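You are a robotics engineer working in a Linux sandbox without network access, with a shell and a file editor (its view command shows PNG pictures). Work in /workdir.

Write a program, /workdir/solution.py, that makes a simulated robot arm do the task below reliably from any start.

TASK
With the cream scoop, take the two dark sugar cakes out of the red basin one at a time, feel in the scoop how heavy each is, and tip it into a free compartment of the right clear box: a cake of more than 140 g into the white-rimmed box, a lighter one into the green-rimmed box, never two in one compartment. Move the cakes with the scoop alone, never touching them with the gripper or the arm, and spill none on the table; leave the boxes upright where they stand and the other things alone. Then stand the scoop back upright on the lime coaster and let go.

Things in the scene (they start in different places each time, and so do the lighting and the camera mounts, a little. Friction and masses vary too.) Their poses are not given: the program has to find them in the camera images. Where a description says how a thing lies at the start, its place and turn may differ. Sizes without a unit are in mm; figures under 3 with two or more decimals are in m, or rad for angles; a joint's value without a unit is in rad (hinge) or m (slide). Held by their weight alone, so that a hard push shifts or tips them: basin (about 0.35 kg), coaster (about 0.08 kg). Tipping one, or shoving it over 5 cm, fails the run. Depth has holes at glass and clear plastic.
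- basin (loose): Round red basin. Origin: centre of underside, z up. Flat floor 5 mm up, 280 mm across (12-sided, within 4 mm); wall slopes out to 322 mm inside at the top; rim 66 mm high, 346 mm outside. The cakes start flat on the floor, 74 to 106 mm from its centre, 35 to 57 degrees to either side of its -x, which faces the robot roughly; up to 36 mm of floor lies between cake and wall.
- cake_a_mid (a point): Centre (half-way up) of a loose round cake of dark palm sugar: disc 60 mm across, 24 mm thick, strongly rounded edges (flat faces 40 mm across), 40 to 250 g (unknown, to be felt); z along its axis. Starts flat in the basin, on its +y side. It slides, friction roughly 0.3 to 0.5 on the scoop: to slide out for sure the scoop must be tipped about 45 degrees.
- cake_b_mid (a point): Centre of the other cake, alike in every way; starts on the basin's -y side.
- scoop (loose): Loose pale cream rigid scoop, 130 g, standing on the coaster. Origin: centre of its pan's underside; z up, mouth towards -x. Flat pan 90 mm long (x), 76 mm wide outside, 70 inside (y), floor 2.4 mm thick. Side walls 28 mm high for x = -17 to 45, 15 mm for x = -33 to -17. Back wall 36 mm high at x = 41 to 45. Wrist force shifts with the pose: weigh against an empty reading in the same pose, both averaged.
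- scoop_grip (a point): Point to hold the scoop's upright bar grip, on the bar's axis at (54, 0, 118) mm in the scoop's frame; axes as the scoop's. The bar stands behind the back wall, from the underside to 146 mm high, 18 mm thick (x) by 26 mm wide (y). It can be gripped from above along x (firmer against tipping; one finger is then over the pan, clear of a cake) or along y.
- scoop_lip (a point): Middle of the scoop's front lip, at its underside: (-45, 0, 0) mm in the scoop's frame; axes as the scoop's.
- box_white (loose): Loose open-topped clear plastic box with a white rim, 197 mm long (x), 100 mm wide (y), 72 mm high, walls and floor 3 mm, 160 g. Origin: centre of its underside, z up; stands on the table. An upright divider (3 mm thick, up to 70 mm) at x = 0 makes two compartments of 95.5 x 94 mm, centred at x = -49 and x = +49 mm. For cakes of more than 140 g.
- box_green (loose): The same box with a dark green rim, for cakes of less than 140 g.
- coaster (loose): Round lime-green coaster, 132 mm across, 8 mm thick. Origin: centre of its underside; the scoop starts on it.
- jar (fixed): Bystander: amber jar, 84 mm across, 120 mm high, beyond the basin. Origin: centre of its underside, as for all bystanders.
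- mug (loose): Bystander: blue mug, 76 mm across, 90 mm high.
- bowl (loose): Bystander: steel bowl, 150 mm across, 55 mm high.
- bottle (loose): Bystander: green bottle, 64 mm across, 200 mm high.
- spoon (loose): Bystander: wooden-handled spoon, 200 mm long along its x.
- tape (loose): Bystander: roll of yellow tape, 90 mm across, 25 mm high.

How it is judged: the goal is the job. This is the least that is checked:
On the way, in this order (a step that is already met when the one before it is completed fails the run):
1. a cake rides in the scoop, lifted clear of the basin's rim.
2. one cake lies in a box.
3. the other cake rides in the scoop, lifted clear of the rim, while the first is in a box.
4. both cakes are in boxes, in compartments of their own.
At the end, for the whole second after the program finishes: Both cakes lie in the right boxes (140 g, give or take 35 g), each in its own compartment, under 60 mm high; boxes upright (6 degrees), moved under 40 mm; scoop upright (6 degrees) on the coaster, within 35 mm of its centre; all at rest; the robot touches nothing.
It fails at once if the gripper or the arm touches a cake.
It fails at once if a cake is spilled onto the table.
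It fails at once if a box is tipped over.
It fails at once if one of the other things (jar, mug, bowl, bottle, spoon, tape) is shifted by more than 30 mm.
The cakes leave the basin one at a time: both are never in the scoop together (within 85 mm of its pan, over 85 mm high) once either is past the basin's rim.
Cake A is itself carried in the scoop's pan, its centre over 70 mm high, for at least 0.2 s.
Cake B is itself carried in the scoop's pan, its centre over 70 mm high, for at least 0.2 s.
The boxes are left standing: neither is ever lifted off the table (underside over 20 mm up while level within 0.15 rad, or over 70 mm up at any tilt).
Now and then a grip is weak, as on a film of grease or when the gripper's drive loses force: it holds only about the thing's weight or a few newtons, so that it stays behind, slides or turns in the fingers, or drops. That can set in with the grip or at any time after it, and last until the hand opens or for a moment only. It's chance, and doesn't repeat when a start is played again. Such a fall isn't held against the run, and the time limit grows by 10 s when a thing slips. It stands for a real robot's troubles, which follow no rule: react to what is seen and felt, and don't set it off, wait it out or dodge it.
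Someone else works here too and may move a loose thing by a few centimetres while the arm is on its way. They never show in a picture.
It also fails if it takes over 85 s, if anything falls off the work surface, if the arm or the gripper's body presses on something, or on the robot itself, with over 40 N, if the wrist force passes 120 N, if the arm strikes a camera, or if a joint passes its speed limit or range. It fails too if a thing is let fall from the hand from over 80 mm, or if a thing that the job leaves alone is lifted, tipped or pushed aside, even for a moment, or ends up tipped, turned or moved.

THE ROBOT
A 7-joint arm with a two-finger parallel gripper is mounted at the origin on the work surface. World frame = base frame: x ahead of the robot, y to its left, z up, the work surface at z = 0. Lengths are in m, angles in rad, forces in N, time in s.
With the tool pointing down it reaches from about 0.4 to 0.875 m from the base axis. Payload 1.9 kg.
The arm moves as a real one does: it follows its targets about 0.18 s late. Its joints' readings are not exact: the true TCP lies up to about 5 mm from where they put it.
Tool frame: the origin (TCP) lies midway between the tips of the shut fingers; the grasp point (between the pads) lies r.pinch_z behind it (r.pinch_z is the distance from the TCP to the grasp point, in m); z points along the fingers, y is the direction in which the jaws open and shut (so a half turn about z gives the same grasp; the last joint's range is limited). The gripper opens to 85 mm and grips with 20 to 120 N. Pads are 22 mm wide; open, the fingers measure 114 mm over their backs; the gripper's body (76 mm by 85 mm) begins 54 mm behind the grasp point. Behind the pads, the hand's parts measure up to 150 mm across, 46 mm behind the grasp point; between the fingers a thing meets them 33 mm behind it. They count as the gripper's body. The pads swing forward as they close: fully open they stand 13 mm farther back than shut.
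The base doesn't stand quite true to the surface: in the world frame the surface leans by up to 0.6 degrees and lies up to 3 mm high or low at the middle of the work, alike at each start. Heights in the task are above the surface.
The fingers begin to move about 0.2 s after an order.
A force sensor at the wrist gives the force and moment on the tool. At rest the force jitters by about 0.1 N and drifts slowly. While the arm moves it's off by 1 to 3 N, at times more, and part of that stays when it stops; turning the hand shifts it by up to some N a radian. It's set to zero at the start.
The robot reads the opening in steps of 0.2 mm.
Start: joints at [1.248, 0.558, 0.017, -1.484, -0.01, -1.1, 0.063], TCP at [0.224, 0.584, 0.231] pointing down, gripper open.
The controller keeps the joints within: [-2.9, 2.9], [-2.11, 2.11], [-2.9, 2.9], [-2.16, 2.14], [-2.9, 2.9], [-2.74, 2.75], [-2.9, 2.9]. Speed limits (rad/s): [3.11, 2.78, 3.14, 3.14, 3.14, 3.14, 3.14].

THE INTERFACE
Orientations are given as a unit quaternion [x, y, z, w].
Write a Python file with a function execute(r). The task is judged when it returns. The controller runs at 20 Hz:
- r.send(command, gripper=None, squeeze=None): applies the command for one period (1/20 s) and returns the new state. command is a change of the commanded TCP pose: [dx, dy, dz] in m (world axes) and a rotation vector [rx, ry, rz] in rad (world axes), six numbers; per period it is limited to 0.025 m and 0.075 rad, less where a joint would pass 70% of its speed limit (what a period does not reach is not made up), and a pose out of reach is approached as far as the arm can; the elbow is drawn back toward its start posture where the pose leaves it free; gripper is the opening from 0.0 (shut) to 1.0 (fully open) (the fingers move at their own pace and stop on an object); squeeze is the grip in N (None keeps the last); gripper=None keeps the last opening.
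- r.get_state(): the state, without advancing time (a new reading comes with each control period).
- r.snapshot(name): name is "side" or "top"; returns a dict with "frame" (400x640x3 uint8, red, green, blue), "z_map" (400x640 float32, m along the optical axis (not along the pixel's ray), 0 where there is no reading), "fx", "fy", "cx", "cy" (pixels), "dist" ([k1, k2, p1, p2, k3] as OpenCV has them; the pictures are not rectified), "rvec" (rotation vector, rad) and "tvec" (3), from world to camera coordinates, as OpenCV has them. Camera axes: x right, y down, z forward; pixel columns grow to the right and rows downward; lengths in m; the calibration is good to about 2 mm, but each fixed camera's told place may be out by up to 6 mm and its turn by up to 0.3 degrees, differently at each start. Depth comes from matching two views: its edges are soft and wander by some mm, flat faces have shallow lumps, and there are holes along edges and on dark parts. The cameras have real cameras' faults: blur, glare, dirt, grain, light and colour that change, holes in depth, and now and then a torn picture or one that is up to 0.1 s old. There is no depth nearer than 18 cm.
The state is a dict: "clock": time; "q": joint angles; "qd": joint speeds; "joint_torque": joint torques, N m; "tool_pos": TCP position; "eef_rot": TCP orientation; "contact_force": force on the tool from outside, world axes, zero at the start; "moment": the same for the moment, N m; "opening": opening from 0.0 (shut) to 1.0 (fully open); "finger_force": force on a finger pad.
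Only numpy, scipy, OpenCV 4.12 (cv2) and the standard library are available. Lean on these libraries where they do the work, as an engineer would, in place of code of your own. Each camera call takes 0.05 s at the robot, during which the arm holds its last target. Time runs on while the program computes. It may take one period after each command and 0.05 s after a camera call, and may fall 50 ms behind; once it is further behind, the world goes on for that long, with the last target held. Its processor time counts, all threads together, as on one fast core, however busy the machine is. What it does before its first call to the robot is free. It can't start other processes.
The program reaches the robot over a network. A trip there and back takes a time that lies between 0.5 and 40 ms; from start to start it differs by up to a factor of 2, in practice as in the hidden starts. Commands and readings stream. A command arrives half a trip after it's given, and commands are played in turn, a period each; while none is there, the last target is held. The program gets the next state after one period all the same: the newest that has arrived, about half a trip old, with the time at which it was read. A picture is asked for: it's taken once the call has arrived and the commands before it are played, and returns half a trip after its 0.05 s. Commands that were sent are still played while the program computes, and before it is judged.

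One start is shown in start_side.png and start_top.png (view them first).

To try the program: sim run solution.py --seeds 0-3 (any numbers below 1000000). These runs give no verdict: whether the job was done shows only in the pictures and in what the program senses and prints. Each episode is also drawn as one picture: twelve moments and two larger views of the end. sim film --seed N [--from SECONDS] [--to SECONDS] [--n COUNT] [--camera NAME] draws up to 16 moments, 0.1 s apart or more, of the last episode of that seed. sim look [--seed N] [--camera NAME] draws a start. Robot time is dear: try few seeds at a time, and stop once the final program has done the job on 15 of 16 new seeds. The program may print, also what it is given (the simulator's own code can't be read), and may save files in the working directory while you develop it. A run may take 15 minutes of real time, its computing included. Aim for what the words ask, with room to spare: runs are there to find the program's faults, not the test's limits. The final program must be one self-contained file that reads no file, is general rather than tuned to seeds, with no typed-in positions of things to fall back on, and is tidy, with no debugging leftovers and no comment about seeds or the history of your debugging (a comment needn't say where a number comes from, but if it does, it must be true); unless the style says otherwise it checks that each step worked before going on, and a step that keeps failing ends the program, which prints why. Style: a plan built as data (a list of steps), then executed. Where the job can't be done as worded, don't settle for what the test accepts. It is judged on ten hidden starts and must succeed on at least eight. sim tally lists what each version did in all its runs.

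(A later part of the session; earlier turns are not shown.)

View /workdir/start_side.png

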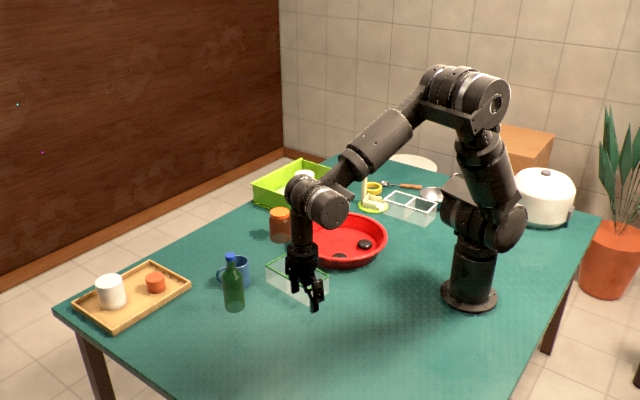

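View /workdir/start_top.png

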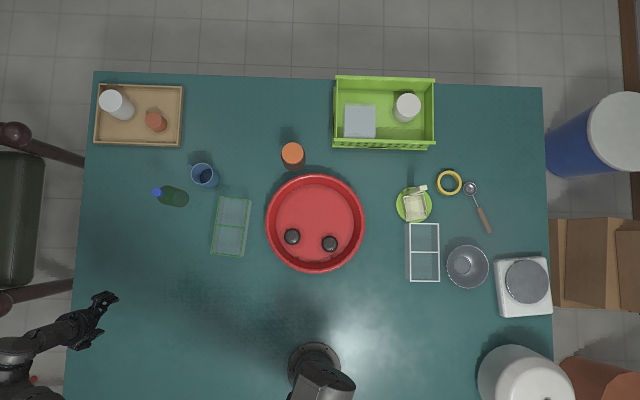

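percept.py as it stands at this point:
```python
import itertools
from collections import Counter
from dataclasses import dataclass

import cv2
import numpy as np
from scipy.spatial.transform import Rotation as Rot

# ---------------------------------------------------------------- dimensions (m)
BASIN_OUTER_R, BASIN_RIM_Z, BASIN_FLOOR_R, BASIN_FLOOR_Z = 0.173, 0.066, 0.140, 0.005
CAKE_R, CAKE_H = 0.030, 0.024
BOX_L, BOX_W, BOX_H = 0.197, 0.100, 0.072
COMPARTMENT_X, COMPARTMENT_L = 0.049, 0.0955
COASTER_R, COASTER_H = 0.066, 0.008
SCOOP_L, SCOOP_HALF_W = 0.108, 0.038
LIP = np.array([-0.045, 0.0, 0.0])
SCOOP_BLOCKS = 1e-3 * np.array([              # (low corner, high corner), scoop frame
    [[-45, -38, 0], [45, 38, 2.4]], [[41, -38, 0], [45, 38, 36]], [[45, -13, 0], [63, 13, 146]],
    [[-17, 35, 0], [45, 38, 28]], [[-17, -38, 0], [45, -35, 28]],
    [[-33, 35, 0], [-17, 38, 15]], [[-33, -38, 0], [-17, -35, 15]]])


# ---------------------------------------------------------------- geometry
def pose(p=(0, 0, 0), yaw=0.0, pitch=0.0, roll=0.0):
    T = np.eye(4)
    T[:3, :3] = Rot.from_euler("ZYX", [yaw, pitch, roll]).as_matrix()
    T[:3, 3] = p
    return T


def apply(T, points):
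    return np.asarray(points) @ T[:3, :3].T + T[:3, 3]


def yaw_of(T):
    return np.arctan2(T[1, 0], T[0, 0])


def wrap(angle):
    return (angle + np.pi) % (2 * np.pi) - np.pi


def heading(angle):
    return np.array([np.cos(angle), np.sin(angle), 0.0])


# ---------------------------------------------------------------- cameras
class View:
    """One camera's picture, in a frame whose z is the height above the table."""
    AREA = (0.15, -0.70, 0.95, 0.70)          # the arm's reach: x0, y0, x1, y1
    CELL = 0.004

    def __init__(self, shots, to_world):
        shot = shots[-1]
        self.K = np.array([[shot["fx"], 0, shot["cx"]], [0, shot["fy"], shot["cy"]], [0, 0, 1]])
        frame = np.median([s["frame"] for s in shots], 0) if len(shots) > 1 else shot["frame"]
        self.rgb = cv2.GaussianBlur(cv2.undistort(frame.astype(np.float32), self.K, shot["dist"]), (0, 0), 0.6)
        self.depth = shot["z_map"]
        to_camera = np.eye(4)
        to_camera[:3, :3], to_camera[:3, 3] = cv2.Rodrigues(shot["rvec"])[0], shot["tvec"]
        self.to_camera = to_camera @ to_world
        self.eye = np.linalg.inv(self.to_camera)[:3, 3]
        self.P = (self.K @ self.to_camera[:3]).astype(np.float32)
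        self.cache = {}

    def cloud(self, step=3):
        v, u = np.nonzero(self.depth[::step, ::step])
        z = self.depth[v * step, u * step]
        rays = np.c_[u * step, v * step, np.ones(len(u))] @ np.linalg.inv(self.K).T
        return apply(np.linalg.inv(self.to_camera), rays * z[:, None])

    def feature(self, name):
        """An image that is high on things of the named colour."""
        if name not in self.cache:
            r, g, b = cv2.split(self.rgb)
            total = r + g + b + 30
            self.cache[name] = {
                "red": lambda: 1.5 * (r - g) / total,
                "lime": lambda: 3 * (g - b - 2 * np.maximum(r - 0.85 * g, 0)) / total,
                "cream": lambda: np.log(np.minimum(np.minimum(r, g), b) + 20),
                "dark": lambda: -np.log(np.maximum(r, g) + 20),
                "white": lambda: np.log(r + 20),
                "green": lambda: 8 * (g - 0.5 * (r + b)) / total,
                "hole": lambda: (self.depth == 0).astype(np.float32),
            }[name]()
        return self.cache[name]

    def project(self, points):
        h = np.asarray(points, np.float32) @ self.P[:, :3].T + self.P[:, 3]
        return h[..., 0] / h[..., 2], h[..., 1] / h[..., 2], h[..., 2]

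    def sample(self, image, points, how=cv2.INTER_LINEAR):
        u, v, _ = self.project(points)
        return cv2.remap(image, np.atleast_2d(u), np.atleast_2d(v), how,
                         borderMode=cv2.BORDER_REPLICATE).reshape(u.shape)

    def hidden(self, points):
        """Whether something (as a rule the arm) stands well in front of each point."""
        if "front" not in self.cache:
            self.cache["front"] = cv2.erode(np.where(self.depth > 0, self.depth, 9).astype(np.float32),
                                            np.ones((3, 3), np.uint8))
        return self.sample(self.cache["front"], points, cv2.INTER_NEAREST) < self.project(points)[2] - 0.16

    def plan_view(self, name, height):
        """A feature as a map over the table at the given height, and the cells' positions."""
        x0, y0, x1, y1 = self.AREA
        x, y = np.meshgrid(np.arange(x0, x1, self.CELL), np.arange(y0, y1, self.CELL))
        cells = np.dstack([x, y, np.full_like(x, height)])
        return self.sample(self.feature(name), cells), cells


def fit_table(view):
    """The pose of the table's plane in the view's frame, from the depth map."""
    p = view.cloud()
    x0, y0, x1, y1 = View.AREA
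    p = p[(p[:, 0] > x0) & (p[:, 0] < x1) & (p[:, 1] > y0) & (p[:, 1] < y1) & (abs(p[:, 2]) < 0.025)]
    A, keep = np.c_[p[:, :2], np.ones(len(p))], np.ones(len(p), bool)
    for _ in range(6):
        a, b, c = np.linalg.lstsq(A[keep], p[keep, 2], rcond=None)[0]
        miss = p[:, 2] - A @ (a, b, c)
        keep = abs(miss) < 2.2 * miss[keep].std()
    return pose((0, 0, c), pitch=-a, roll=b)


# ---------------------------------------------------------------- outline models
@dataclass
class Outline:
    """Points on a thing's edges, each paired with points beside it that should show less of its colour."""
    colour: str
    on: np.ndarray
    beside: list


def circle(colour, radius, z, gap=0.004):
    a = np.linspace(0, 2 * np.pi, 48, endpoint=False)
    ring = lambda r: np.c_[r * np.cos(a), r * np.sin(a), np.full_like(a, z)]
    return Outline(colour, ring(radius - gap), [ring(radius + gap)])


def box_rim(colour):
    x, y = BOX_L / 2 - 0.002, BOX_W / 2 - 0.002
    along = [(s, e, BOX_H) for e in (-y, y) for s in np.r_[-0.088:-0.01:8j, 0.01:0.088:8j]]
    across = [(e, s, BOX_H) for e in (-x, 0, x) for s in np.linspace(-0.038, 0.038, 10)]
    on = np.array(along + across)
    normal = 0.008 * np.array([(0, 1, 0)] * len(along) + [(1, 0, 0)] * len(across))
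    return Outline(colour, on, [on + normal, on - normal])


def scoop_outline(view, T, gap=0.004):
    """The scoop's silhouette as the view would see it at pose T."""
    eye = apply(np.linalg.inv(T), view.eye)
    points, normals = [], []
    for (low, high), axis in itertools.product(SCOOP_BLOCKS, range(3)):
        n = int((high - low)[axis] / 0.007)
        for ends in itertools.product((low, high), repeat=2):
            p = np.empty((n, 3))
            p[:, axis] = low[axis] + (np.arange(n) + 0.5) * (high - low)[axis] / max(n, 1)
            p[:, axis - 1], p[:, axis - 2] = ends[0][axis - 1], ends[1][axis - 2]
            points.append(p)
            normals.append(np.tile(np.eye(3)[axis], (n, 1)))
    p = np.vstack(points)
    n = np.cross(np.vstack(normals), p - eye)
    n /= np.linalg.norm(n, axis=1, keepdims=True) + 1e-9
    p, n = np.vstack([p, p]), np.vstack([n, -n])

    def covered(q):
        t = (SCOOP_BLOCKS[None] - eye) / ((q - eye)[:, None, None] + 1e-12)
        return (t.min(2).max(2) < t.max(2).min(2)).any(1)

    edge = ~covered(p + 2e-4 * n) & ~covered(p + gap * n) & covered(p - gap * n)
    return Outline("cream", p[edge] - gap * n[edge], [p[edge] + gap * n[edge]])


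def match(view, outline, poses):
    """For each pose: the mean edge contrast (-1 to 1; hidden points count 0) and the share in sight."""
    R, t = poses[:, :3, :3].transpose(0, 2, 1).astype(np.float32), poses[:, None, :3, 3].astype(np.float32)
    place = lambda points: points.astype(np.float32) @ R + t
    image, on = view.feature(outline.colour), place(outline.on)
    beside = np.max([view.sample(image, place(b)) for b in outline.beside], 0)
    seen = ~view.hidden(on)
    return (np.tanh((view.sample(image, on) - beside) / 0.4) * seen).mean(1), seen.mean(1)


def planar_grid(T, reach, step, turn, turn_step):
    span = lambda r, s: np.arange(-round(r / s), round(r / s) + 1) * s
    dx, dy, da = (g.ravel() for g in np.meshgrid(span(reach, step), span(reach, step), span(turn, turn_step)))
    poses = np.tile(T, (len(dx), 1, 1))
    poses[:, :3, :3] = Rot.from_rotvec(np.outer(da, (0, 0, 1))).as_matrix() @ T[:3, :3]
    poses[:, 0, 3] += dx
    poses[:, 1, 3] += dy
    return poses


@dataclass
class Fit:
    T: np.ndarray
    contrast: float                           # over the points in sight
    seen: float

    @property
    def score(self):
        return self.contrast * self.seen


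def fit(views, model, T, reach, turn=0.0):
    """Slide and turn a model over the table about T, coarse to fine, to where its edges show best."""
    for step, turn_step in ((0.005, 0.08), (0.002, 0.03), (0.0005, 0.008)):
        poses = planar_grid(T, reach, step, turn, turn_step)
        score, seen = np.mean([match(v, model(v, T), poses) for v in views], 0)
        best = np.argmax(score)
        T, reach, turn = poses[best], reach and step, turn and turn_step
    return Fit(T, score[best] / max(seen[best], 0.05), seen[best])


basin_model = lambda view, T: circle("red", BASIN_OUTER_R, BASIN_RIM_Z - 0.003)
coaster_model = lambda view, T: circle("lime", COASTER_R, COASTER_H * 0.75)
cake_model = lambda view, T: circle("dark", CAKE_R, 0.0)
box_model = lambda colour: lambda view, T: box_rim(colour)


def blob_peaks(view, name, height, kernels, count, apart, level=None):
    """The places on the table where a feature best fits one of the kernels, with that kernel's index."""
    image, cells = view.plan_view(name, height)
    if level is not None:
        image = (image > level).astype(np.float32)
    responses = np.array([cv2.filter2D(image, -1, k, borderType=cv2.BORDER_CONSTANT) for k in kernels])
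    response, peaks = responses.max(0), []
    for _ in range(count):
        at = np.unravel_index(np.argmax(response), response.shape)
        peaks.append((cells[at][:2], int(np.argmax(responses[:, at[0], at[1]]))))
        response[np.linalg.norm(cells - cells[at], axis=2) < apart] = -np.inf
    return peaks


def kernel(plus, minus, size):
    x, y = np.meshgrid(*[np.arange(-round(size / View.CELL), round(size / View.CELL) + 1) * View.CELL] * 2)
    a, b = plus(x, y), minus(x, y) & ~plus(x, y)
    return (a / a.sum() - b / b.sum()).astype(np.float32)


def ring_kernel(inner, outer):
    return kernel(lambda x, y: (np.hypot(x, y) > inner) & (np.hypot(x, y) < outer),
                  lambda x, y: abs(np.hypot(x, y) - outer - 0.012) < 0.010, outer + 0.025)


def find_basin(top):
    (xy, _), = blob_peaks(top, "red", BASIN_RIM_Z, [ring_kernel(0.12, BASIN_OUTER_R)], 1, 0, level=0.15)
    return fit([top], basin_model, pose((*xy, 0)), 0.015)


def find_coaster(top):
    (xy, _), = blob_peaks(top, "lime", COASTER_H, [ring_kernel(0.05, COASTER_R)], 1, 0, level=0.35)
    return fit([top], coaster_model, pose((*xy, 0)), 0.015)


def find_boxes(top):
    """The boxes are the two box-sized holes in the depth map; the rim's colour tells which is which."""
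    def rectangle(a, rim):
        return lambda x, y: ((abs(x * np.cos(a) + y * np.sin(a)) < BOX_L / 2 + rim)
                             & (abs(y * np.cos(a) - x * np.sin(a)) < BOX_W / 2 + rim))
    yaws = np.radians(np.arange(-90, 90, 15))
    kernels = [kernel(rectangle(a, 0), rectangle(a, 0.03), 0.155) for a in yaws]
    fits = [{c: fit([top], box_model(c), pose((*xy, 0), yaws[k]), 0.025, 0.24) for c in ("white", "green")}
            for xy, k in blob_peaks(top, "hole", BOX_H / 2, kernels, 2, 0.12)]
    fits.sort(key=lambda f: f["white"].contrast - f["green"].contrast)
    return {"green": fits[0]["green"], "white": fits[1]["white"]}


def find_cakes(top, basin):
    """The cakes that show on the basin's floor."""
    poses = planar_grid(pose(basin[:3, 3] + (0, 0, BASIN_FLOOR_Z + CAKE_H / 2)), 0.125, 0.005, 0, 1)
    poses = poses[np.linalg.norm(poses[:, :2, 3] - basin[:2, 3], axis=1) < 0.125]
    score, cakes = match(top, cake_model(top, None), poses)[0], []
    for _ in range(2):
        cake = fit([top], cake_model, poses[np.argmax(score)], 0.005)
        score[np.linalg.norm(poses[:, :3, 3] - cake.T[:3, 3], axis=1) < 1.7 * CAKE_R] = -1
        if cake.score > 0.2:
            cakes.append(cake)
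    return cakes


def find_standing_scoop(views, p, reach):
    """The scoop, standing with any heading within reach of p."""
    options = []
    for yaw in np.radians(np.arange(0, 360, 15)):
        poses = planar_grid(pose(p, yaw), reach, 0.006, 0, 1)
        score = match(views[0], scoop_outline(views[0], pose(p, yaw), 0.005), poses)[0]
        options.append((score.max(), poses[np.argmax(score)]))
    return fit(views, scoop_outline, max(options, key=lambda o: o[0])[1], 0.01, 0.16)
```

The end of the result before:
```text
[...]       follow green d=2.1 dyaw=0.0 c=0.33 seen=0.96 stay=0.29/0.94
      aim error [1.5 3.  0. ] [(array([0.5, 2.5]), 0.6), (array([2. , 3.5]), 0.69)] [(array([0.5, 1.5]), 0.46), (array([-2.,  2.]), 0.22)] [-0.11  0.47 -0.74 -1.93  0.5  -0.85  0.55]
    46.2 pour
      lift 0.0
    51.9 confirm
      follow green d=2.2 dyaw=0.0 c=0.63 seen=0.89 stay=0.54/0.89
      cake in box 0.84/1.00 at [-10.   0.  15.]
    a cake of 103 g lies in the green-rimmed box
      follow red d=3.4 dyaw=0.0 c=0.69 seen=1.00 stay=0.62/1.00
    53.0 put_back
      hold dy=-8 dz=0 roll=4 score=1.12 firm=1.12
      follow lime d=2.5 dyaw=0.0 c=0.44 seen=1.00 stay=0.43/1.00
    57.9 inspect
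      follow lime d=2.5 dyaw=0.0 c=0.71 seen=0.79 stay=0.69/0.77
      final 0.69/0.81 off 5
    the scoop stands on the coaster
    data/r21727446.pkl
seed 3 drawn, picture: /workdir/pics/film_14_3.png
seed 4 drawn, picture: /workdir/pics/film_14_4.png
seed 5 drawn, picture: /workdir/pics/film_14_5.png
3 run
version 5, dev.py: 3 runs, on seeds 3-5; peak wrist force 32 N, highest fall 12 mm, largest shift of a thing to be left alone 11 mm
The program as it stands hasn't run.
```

```bash
cd /workdir; python3 - <<'E'
import pickle,cv2,numpy as np
from scipy.spatial.transform import Rotation as Rot
ims=[]
for f in ('21728078','21727416','21727446'):
    L,S,T=pickle.load(open(f'data/r{f}.pkl','rb'))
    for n,st,p in S:
        if 21.5<st['clock']<30.2 or 44<st['clock']<53.6:
            P=st['tool_pos']+Rot.from_quat(st['eef_rot']).apply([0,-.09,.14])
            u,v=cv2.projectPoints(P[None],p['rvec'],p['tvec'],np.array([[p['fx'],0,p['cx']],[0,p['fy'],p['cy']],[0,0,1]]),None)[0].ravel().astype(int)
            ims.append(cv2.resize(p['frame'][v-60:v+60,u-60:u+60,::-1],None,fx=2.6,fy=2.6,interpolation=cv2.INTER_CUBIC))
    F=np.array([l['contact_force'] for l in L]);t=np.array([l['clock'] for l in L]); m=np.linalg.norm(F,axis=1)>9; print(f,np.round(t[m],1)[::3],np.round(F[m,2])[::3])
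cv2.imwrite('a.png',np.vstack([np.hstack(ims[i:i+6]) for i in range(0,18,6)]))
E
sim film --seed 5 --from 46 --to 52.5 --n 12
```

View /workdir/a.png

View /workdir/pics/film_14_4.png

```text
21728078 [ 6.   6.2  6.4  6.5 14.4 14.6 14.7 14.9 15.  15.2 57. ] [14. 16. 19. 11. 19. 17. 14. 12. 10.  9. 21.]
21727416 [ 5.9  6.1  6.2  6.4 57.6 57.7] [15. 18. 22. 21. 20. 27.]
21727446 [ 6.   6.1  6.3  6.4 14.6 14.8 14.9 15.1 36.7 57.3] [ 9. 14. 16. 15. 20. 17. 13. 10. 11. 27.]
picture: /workdir/pics/part_0_5.png
```

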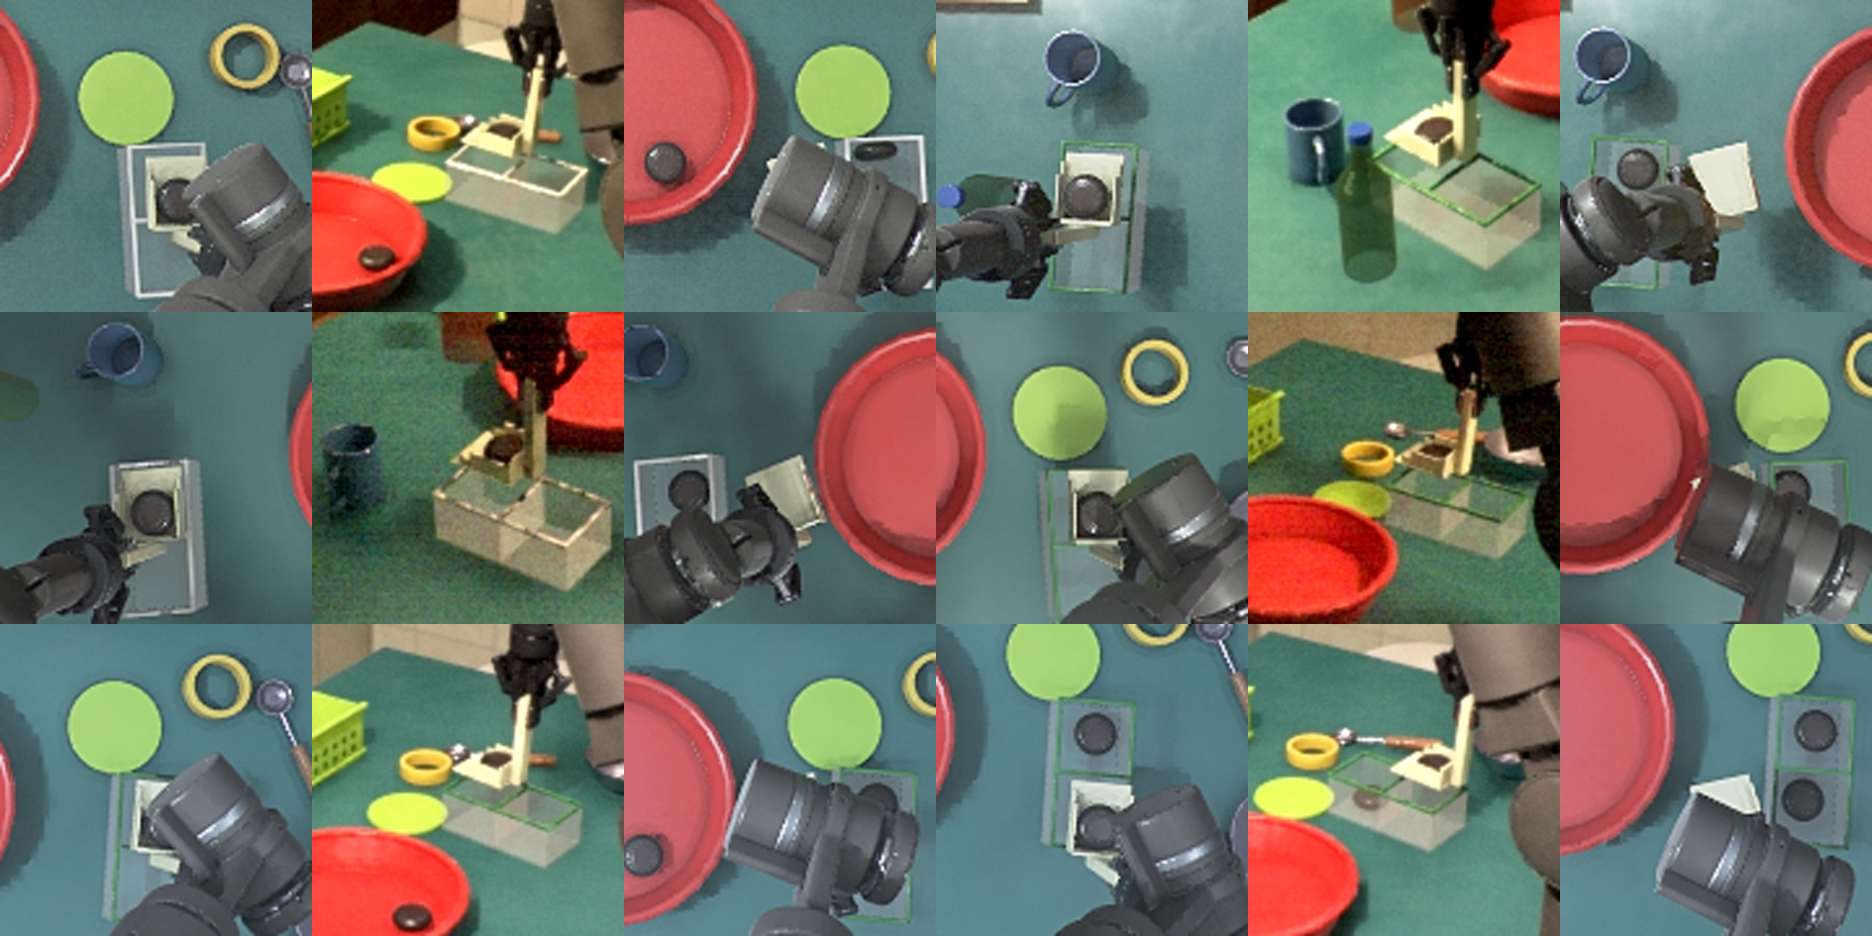

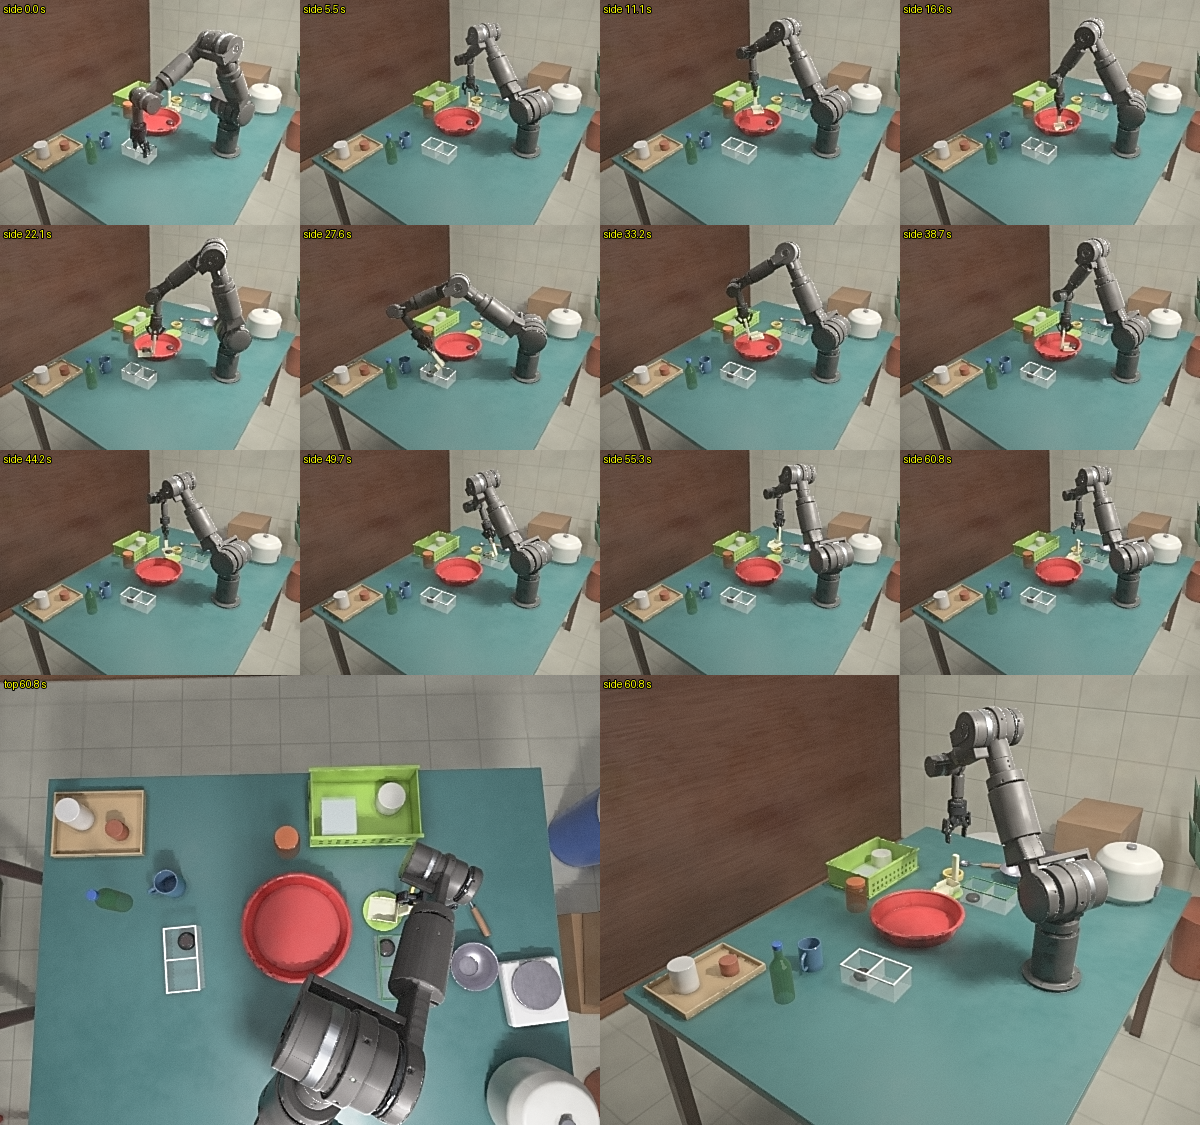

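```bash
cd /workdir; cat > pour2d.py <<'E'
import numpy as np,sys
def sim(times,tilts,aheads,clear=.004,N=300):
    g=np.random.default_rng(0); U=lambda a,b:g.uniform(a,b,N)
    m=U(.04,.25);ms=U(.15,.5);mb=U(.15,.5);mt=U(.2,.5);ex=g.normal(0,.003,N);ez=g.normal(0,.0015,N);I=m*2.4e-4
    dt=1e-4;T=times[-1]+1.3;ts=np.arange(0,T,dt)
    th=np.radians(np.interp(ts,times,tilts));u=np.interp(ts,times,aheads);z=.072+clear/np.cos(th)-(u+.04775)*np.tan(th)
    e=np.clip((ts-times[-1]-.35)/.8,0,1); z=z+(.11-z)*e;u=u*(1-e);th=th+(.17-th)*e
    from scipy.signal import lfilter
    def lag(x):
        a=dt/.09
        for _ in range(2): x=lfilter([a],[1,a-1],x-x[0])+x[0]
        return x
    th,u,z=map(lag,(th,u,z));dth,du,dz=(np.gradient(x,dt) for x in(th,u,z))
    d=np.exp(-1j*th[0]);p=u[0]+ex+1j*(z[0]+ez)+d*(-.056+.0144j);a=np.full(N,-th[0]);v=0*p;w=0*m;bx=0*m;bv=0*m
    C=np.array([.02+.002j,.02-.002j,-.02+.002j,-.02-.002j])[:,None]
    def con(pen,n,pt,vo,mu):
        r=pt-p;vr=(v+1j*w*r-vo)*np.conj(n);fn=np.where(pen>0,np.maximum(m*(1e5*pen-250*vr.real),0),0)
        f=n*(fn-1j*mu*fn*np.tanh(vr.imag/.004));return f,(np.conj(r)*f).imag
    for i in range(len(ts)):
        d=np.exp(-1j*th[i]);lip=u[i]+ex+1j*(z[i]+ez)+.0024j*d;R=np.exp(1j*a);c=p+R*C;vs=lambda q:du[i]+1j*dz[i]-1j*dth[i]*(q-lip)
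        l=(c-lip)/d;pt=c-.01j*d;f1,t1=con(np.where((l.real<0)&(l.imag>0),.01-l.imag,0),1j*d,pt,vs(pt),ms)
        q=(lip-p)/R;k=np.clip(q.real,-.02,.02)+1j*np.clip(q.imag,-.002,.002);n=(k-q)*R;f2,t2=con(.01-abs(n),n/(abs(n)+1e-9),lip,vs(lip),ms)
        f3,t3=con(.013-c.imag,1j,c-.01j,bv,mb);f4,t4=con(c.real+.01-.04775-bx,-1,c+.01,bv,mb);f5,t5=con(-.04775+bx-c.real+.01*(c.imag<.06)-(c.imag>=.06),1,c-.01,bv,mb)
        fb=(f3+f4+f5).sum(0);v=v+dt*((f1.sum(0)+f2+fb)/m-9.81j);w=w+dt*((t1+t3+t4+t5).sum(0)+t2)/I;p=p+dt*v;a=a+dt*w
        l=(-.04775+bx+.072j-lip+.0024j*d)/d;rim=np.maximum(0,l.imag)*5e3*(l.real<0)
        bv=bv+dt*(-fb.real-rim*np.sin(th[i])-30*bv*(rim>0)-mt*(1.57+fb.imag)*np.tanh(bv/.003))/.16;bx=bx+dt*bv
    bad=abs(np.sin(a))>.3
    return 'edge %.2f (lowmu %.2f highmu %.2f) shift mean %.1f max %.1f'%(bad.mean(),bad[ms<.3].mean(),bad[ms>.3].mean(),abs(bx).mean()*1e3,abs(bx).max()*1e3)
if __name__=='__main__':
    from multiprocessing import Pool
    P=[((0,.9,1.7,2.4),(11,23,35,47),(.028,.024,.010,-.014)),
       ((0,1.2,1.9,2.7),(11,30,38,47),(.030,.030,.018,-.014)),
       ((0,1.3,1.8,2.7),(11,33,40,47),(.033,.033,.028,-.014)),
       ((0,1.0,1.5,2.4),(11,34,43,50),(.030,.028,.02,-.018)),
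       ((0,1.5,2.0,2.9),(11,33,42,52),(.028,.026,.018,-.018)),
       ((0,.7,1.2,2.1),(11,33,42,50),(.028,.026,.018,-.018)),
       ((0,1.5,2.0,2.9),(11,33,42,47),(.035,.035,.018,-.018)),
       ((0,1.3,1.9,2.7),(11,30,45,52),(.028,.022,.012,-.018))]
    for p,r in zip(P,Pool(4).starmap(sim,P)): print(p,r)
E
OMP_NUM_THREADS=1 python3 pour2d.py
cat > replay.py <<'E'
import pickle,sys,numpy as np,builtins,copy
src=open('percept.py').read()+open('ctrl.py').read()
out=[]
for f in sys.argv[1:]:
    L,S,T=pickle.load(open(f,'rb')); G={'__name__':'__main__'}; exec(src,G)
    class R:
        pinch_z=.0187; i=0;j=0;st=S[0][1]
        def get_state(s): return s.st
        def send(s,*a,**k): s.st=L[s.i]; s.i+=1; return s.st
        def snapshot(s,n): s.j+=1; assert S[s.j-1][0]==n; return S[s.j-1][2]
    look=G['Job'].look; cur=['']
    def pr(*a):
        t=' '.join(map(str,a))
        if t.startswith('DBG') and t[4].isdigit(): cur[0]=t[4:]
    def lk(self,c,shots=1):
        v=look(self,c,shots)
        if hasattr(self,'arm'): out.append(dict(f=f,step=cur[0],cam=c,shot=S[self.robot.j-1][2],frame=self.frames[c],scoop=self.arm.scoop(),boxes=dict(self.boxes),slot=getattr(self,'slot',None),stand=self.scoop))
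        return v
    G['Job'].look=lk; G['print']=pr
    try: G['execute'](R())
    except Exception as e: print(f,repr(e))
    rows=np.array([[float(x) for x in t.split() if x[-1].isdigit()] for t in T if t.startswith('TRC')]); r=rows[rows[:,4]>6]
    Fu,Fz,M=r[:,3],r[:,4],r[:,6]; H=(M+.098*Fz+.0138*Fu)/(.139*Fz-.99*Fu); print('H',len(r),np.percentile(H,[10,50,90]))
pickle.dump(out,open('data/ctx.pkl','wb')); print(len(out))
E
python3 replay.py data/r21728078.pkl data/r21727416.pkl data/r21727446.pkl
```

```text
((0, 0.9, 1.7, 2.4), (11, 23, 35, 47), (0.028, 0.024, 0.01, -0.014)) edge 0.45 (lowmu 0.44 highmu 0.46) shift mean 3.8 max 12.9
((0, 1.2, 1.9, 2.7), (11, 30, 38, 47), (0.03, 0.03, 0.018, -0.014)) edge 0.00 (lowmu 0.01 highmu 0.00) shift mean 4.3 max 13.0
((0, 1.3, 1.8, 2.7), (11, 33, 40, 47), (0.033, 0.033, 0.028, -0.014)) edge 0.00 (lowmu 0.00 highmu 0.00) shift mean 4.6 max 13.0
((0, 1.0, 1.5, 2.4), (11, 34, 43, 50), (0.03, 0.028, 0.02, -0.018)) edge 0.01 (lowmu 0.02 highmu 0.00) shift mean 4.6 max 12.4
((0, 1.5, 2.0, 2.9), (11, 33, 42, 52), (0.028, 0.026, 0.018, -0.018)) edge 0.02 (lowmu 0.03 highmu 0.01) shift mean 4.3 max 12.2
((0, 0.7, 1.2, 2.1), (11, 33, 42, 50), (0.028, 0.026, 0.018, -0.018)) edge 0.01 (lowmu 0.02 highmu 0.00) shift mean 4.7 max 12.4
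((0, 1.5, 2.0, 2.9), (11, 33, 42, 47), (0.035, 0.035, 0.018, -0.018)) edge 0.00 (lowmu 0.00 highmu 0.00) shift mean 4.4 max 13.0
((0, 1.3, 1.9, 2.7), (11, 30, 45, 52), (0.028, 0.022, 0.012, -0.018)) edge 0.14 (lowmu 0.18 highmu 0.11) shift mean 4.1 max 12.2
H 38 [0.26434555 0.28935752 0.31732424]
H 3 [0.2572497  0.25799413 0.27965198]
H 26 [0.28084857 0.29600886 0.3304406 ]
78
```

```bash
cd /workdir; python3 - <<'E'
s=open('percept.py').read()
def rep(a,b):
    global s
    assert s.count(a)==1,a
    s=s.replace(a,b)
rep('''        self.cache = {}
''','''        self.front = cv2.erode(np.where(self.depth > 0, self.depth, 9).astype(np.float32), np.ones((3, 3), np.uint8))
        self.cache = {}
''')
rep('''        if "front" not in self.cache:
            self.cache["front"] = cv2.erode(np.where(self.depth > 0, self.depth, 9).astype(np.float32),
                                            np.ones((3, 3), np.uint8))
        return self.sample(self.cache["front"], points, cv2.INTER_NEAREST) < self.project(points)[2] - 0.16
''','''        return self.sample(self.front, points, cv2.INTER_NEAREST) < self.project(points)[2] - 0.16

    def blank_scoop(self, T):
        """From now on, counts whatever the scoop at pose T covers as hidden."""
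        for block in SCOOP_BLOCKS:
            corners = list(itertools.product(*(block + [[-0.006], [0.006]]).T))
            u, v, _ = self.project(apply(T, corners))
            cv2.fillConvexPoly(self.front, cv2.convexHull(np.c_[u, v].round().astype(np.int32)), 0)
''')
rep('''            self.cache[name] = {''','''            warmth = lambda: np.minimum(np.log((r + 10) / (g + 10)), 0)
            self.cache[name] = {''')
rep("np.log(np.minimum(np.minimum(r, g), b) + 20),","np.log(np.minimum(np.minimum(r, g), b) + 20) + warmth(),")
rep('''"white": lambda: np.log(r + 20),''','''"white": lambda: np.log(r + 20) + warmth(),''')
rep('''"hole": lambda: (self.depth == 0).astype(np.float32),''','''"hole": lambda: cv2.blur((self.depth == 0).astype(np.float32), (2, 2), anchor=(0, 0)) if 0 else cv2.GaussianBlur((self.depth == 0).astype(np.float32), (0, 0), 1.0),''')
s=s.replace('cv2.blur((self.depth == 0).astype(np.float32), (2, 2), anchor=(0, 0)) if 0 else ','')
rep('''def scoop_outline(view, T, gap=0.004):
    """The scoop's silhouette as the view would see it at pose T."""
''','''def silhouette(view, T, blocks, colour, gap, below=np.inf):
    """The outline of a thing made of blocks, as the view would see it at pose T."""
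''')
rep("itertools.product(SCOOP_BLOCKS, range(3))","itertools.product(blocks, range(3))")
rep("(SCOOP_BLOCKS[None] - eye)","(blocks[None] - eye)")
rep('''covered(p - gap * n)
    return Outline("cream",''','''covered(p - gap * n) & (p[:, 2] < below)
    return Outline(colour,''')
rep('''def match(view, outline, poses):
    """For each pose: the mean edge contrast (-1 to 1; hidden points count 0) and the share in sight."""
''','''def match(view, outlines, poses):
    """For each pose: the mean edge contrast (-1 to 1; hidden points count 0) and the share in sight."""
''')
rep('''    image, on = view.feature(outline.colour), place(outline.on)
    beside = np.max([view.sample(image, place(b)) for b in outline.beside], 0)
    seen = ~view.hidden(on)
    return (np.tanh((view.sample(image, on) - beside) / 0.4) * seen).mean(1), seen.mean(1)
''','''    results = []
    for outline in outlines:
        image, on = view.feature(outline.colour), place(outline.on)
        beside = np.max([view.sample(image, place(b)) for b in outline.beside], 0)
        seen = ~view.hidden(on)
        results.append(((np.tanh((view.sample(image, on) - beside) / 0.4) * seen).mean(1), seen.mean(1)))
    return np.mean(results, 0)
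''')
a=s.index("basin_model = lambda");b=s.index("def blob_peaks")
s=s[:a]+s[b:]
rep('''def match(view,''','''# A model gives the outlines to look for when a view sees the thing at about the pose T.
def basin_model(view, T):
    return [circle("red", BASIN_OUTER_R, BASIN_RIM_Z - 0.003)]


def coaster_model(view, T):
    return [circle("lime", COASTER_R, 0.75 * COASTER_H)]


def cake_model(view, T):
    return [circle("dark", CAKE_R, 0.0)]


def scoop_model(view, T):
    return [silhouette(view, T, SCOOP_BLOCKS, "cream", 0.004)]


def held_scoop_model(view, T):
    return [silhouette(view, T, SCOOP_BLOCKS, "cream", 0.004, below=0.09)]


def box_model(colour):
    """The coloured rim, and the hole that the clear plastic leaves in the depth map."""
    block = np.array([[[-BOX_L / 2, -BOX_W / 2, 0], [BOX_L / 2, BOX_W / 2, BOX_H]]])
    return lambda view, T: [box_rim(colour), silhouette(view, T, block, "hole", 0.008, below=BOX_H - 0.001)]


def match(view,''')
rep("scoop_outline(views[0], pose(p, yaw), 0.005)","scoop_model(views[0], pose(p, yaw))")
rep("fit(views, scoop_outline,","fit(views, scoop_model,")
rep("{c: fit([top], box_model(c),","{c: fit([top], lambda v, T: [box_rim(c)],")
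open('percept.py','w').write(s)
E
cat > t4.py <<'E'
from percept import *
import pickle,time
C=pickle.load(open('data/ctx.pkl','rb'))
f=lambda a,T:'(%5.1f %5.1f %4.1f c%.2f s%.2f)'%(*((a.T-T)[:2,3]*1e3),np.degrees(wrap(yaw_of(a.T)-yaw_of(T))),a.contrast,a.seen)
for i,c in enumerate(C):
    n=c['step'].split()[1]
    if n not in('carry','confirm','weigh','calibrate','aim'): continue
    v=View([c['shot']],c['frame']); o='%s %-14s %-4s scoop'%(c['f'][-8:-4],c['step'],c['cam'])+f(fit([v],held_scoop_model,c['scoop'],.015),c['scoop'])
    if n in('carry','confirm'):
        v.blank_scoop(c['scoop']); col=c['slot'][0];B=c['boxes'][col]; m=box_model(col); t=time.time()
        o+=' '+col+' both'+f(fit([v],m,B,.06,.24),B)+' %.2fs'%(time.time()-t)+' rim'+f(fit([v],lambda v,T:m(v,T)[:1],B,.06,.24),B)+' hole'+f(fit([v],lambda v,T:m(v,T)[1:],B,.06,.24),B)
    print(o)
E
OMP_NUM_THREADS=1 python3 t4.py
```

```text
8078 7.5 calibrate  top  scoop(  5.5  -5.5  0.0 c0.82 s0.49)
8078 7.5 calibrate  side scoop(  8.5 -10.5  0.0 c0.59 s1.00)
8078 9.6 aim        top  scoop( -1.5   0.0  0.0 c0.79 s0.37)
8078 9.6 aim        side scoop( -3.0   2.0  0.0 c0.97 s1.00)
8078 17.4 weigh     top  scoop( -1.5   1.0  0.0 c0.80 s0.46)
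8078 17.4 weigh     side scoop( -4.0   2.5  0.0 c0.94 s1.00)
8078 20.3 carry     top  scoop( -5.5  -1.5  0.0 c0.77 s0.83) white both( -0.5   1.5 -0.5 c0.87 s0.74) 0.07s rim(  0.0   1.5  0.5 c0.70 s0.50) hole( -1.5   1.0 -1.3 c0.96 s1.00)
8078 20.3 carry     side scoop( -3.5   4.5  0.0 c0.62 s1.00) white both( -4.0   6.5  1.3 c0.68 s0.89) 0.08s rim( -4.0   6.5  1.3 c0.32 s0.77) hole( -2.5   2.0 -0.5 c0.97 s1.00)
8078 28.5 confirm   top  scoop(  0.0  -4.0  0.0 c0.81 s0.12) white both(  7.5  -2.5  0.5 c0.80 s0.32) 0.06s rim(  7.0   0.0 -2.2 c0.76 s0.35) hole(-33.0 -40.0 -12.9 c0.94 s0.48)
8078 29.5 aim       top  scoop(  5.5 -10.0  0.0 c0.25 s0.85)
8078 29.5 aim       side scoop( -5.0   1.0  0.0 c0.91 s1.00)
8078 39.0 weigh     top  scoop( -3.5   2.5  0.0 c0.59 s1.00)
8078 39.0 weigh     side scoop( -4.5   0.5  0.0 c0.88 s1.00)
8078 42.0 carry     top  scoop( -3.5  -1.0  0.0 c0.59 s1.00) green both(  0.5  -1.0 -0.9 c0.82 s0.82) 0.05s rim(  0.5  -1.0 -0.8 c0.57 s0.65) hole(  0.5  -2.0  0.5 c0.98 s1.00)
8078 42.0 carry     side scoop( 18.5  -3.0  0.0 c0.50 s1.00) green both( -1.0   1.5  1.3 c0.63 s0.85) 0.06s rim( -1.0   1.5  1.4 c0.51 s0.69) hole( -2.0  -2.5  3.4 c0.72 s1.00)
8078 51.4 confirm   top  scoop(  0.0  -4.5  0.0 c0.72 s0.90) green both(  2.5  -0.5  0.9 c0.75 s0.52) 0.05s rim(  3.0  -0.5  0.0 c0.59 s0.47) hole(-11.0  56.0 19.0 c0.82 s0.59)
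7416 7.4 calibrate  top  scoop( -8.0   4.0  0.0 c0.85 s0.51)
7416 7.4 calibrate  side scoop( -6.0   1.5  0.0 c0.85 s1.00)
7416 9.5 aim        top  scoop(  2.0   0.0  0.0 c0.90 s0.12)
7416 9.5 aim        side scoop( -3.5  -5.0  0.0 c0.82 s1.00)
7416 17.6 weigh     top  scoop(  2.0   0.5  0.0 c0.87 s0.13)
7416 17.6 weigh     side scoop( -1.5  -4.0  0.0 c0.83 s1.00)
7416 20.5 carry     top  scoop(  0.0  -8.5  0.0 c0.40 s0.98) white both(  1.0  -1.5 -0.3 c0.70 s0.80) 0.06s rim(  0.0  -1.5 -1.7 c0.30 s0.56) hole(  0.5  -1.5  0.0 c0.96 s1.00)
7416 20.5 carry     side scoop( -2.0  -7.5  0.0 c0.35 s1.00) white both( -6.0   0.5  0.5 c0.66 s0.85) 0.06s rim( -5.0   0.5  0.0 c0.23 s0.69) hole( -6.5   2.0  3.3 c0.97 s1.00)
7416 28.9 confirm   top  scoop(  2.5  -8.5  0.0 c0.90 s0.68) white both(  9.0  -4.5  4.6 c0.79 s0.49) 0.06s rim(  9.5  -1.5  1.7 c0.78 s0.42) hole(  4.5  -9.5  6.2 c0.88 s0.71)
7416 29.9 aim       top  scoop( -4.0  -2.0  0.0 c0.86 s0.98)
7416 29.9 aim       side scoop( -3.0  -6.5  0.0 c0.82 s1.00)
7416 39.8 weigh     top  scoop( -4.5  -3.0  0.0 c0.82 s0.97)
7416 39.8 weigh     side scoop( -3.5  -4.0  0.0 c0.77 s1.00)
7416 42.8 carry     top  scoop( -4.0  -8.0  0.0 c0.68 s0.80) green both( -7.0   0.0  2.9 c0.78 s0.63) 0.06s rim( -7.5   0.0  2.4 c0.78 s0.29) hole( -7.0  -0.5  3.0 c0.78 s0.98)
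7416 42.8 carry     side scoop( -5.0   0.5  0.0 c0.48 s1.00) green both( -7.5   5.0  3.3 c0.56 s0.90) 0.06s rim( -7.5   5.0  3.3 c0.34 s0.81) hole( -7.5   4.5  0.7 c0.75 s1.00)
7416 52.4 confirm   top  scoop(  3.0  -5.0  0.0 c0.84 s0.20) green both(-39.0 -27.0 -6.6 c0.40 s0.53) 0.06s rim(  2.0  -5.0  1.7 c0.66 s0.35) hole(-39.0 -26.5 -6.5 c0.88 s0.51)
7446 7.5 calibrate  top  scoop( -5.5   2.5  0.0 c0.86 s0.42)
7446 7.5 calibrate  side scoop( -1.5   0.5  0.0 c0.88 s1.00)
7446 9.5 aim        top  scoop(  1.5   1.0  0.0 c0.84 s0.12)
7446 9.5 aim        side scoop(  0.0  -5.0  0.0 c0.96 s1.00)
7446 17.5 weigh     top  scoop(  2.5   1.5  0.0 c0.81 s0.13)
7446 17.5 weigh     side scoop( -0.5  -4.5  0.0 c0.95 s1.00)
7446 20.5 carry     top  scoop( -2.0  -0.5  0.0 c0.87 s0.68) green both( -1.5   0.5  0.8 c0.75 s0.63) 0.05s rim( -3.0   1.0  0.0 c0.73 s0.27) hole( -0.5   2.0  2.1 c0.76 s1.00)
7446 20.5 carry     side scoop( -1.0   1.0  0.0 c0.80 s1.00) green both( -5.0   0.5  1.7 c0.69 s0.86) 0.07s rim( -5.0   0.5  1.7 c0.31 s0.73) hole( -3.5  -2.0  2.2 c0.98 s1.00)
7446 28.9 confirm   top  scoop(  2.5  -4.0  0.0 c0.57 s0.12) green both(  2.5 -41.0  6.5 c0.48 s0.61) 0.07s rim(  4.0  -2.5 -0.5 c0.54 s0.52) hole(  8.0 -40.5  6.6 c0.94 s0.56)
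7446 29.9 aim       top  scoop(  3.0  -2.5  0.0 c0.61 s0.95)
7446 29.9 aim       side scoop(  0.0  -5.5  0.0 c0.94 s1.00)
7446 39.5 weigh     top  scoop(  2.0  -2.5  0.0 c0.56 s0.92)
7446 39.5 weigh     side scoop(  0.0  -5.5  0.0 c0.94 s1.00)
7446 42.5 carry     top  scoop(  0.5   3.0  0.0 c0.87 s0.85) green both(  1.0   2.0 -0.5 c0.80 s0.86) 0.06s rim(  1.0   1.5 -0.5 c0.67 s0.73) hole( -2.0   5.0  0.8 c0.95 s1.00)
7446 42.5 carry     side scoop( -1.5   2.5  0.0 c0.78 s1.00) green both( -1.5   2.0  0.9 c0.69 s0.84) 0.07s rim( -1.5   2.5  0.9 c0.31 s0.69) hole( -3.5   1.5  2.6 c0.97 s0.98)
7446 51.9 confirm   top  scoop(  3.0   1.5  0.0 c0.92 s0.38) green both(  2.0   1.5  0.0 c0.76 s0.80) 0.07s rim(  2.0   1.0  0.0 c0.63 s0.89) hole(  9.0   2.0  0.8 c0.92 s0.73)
```

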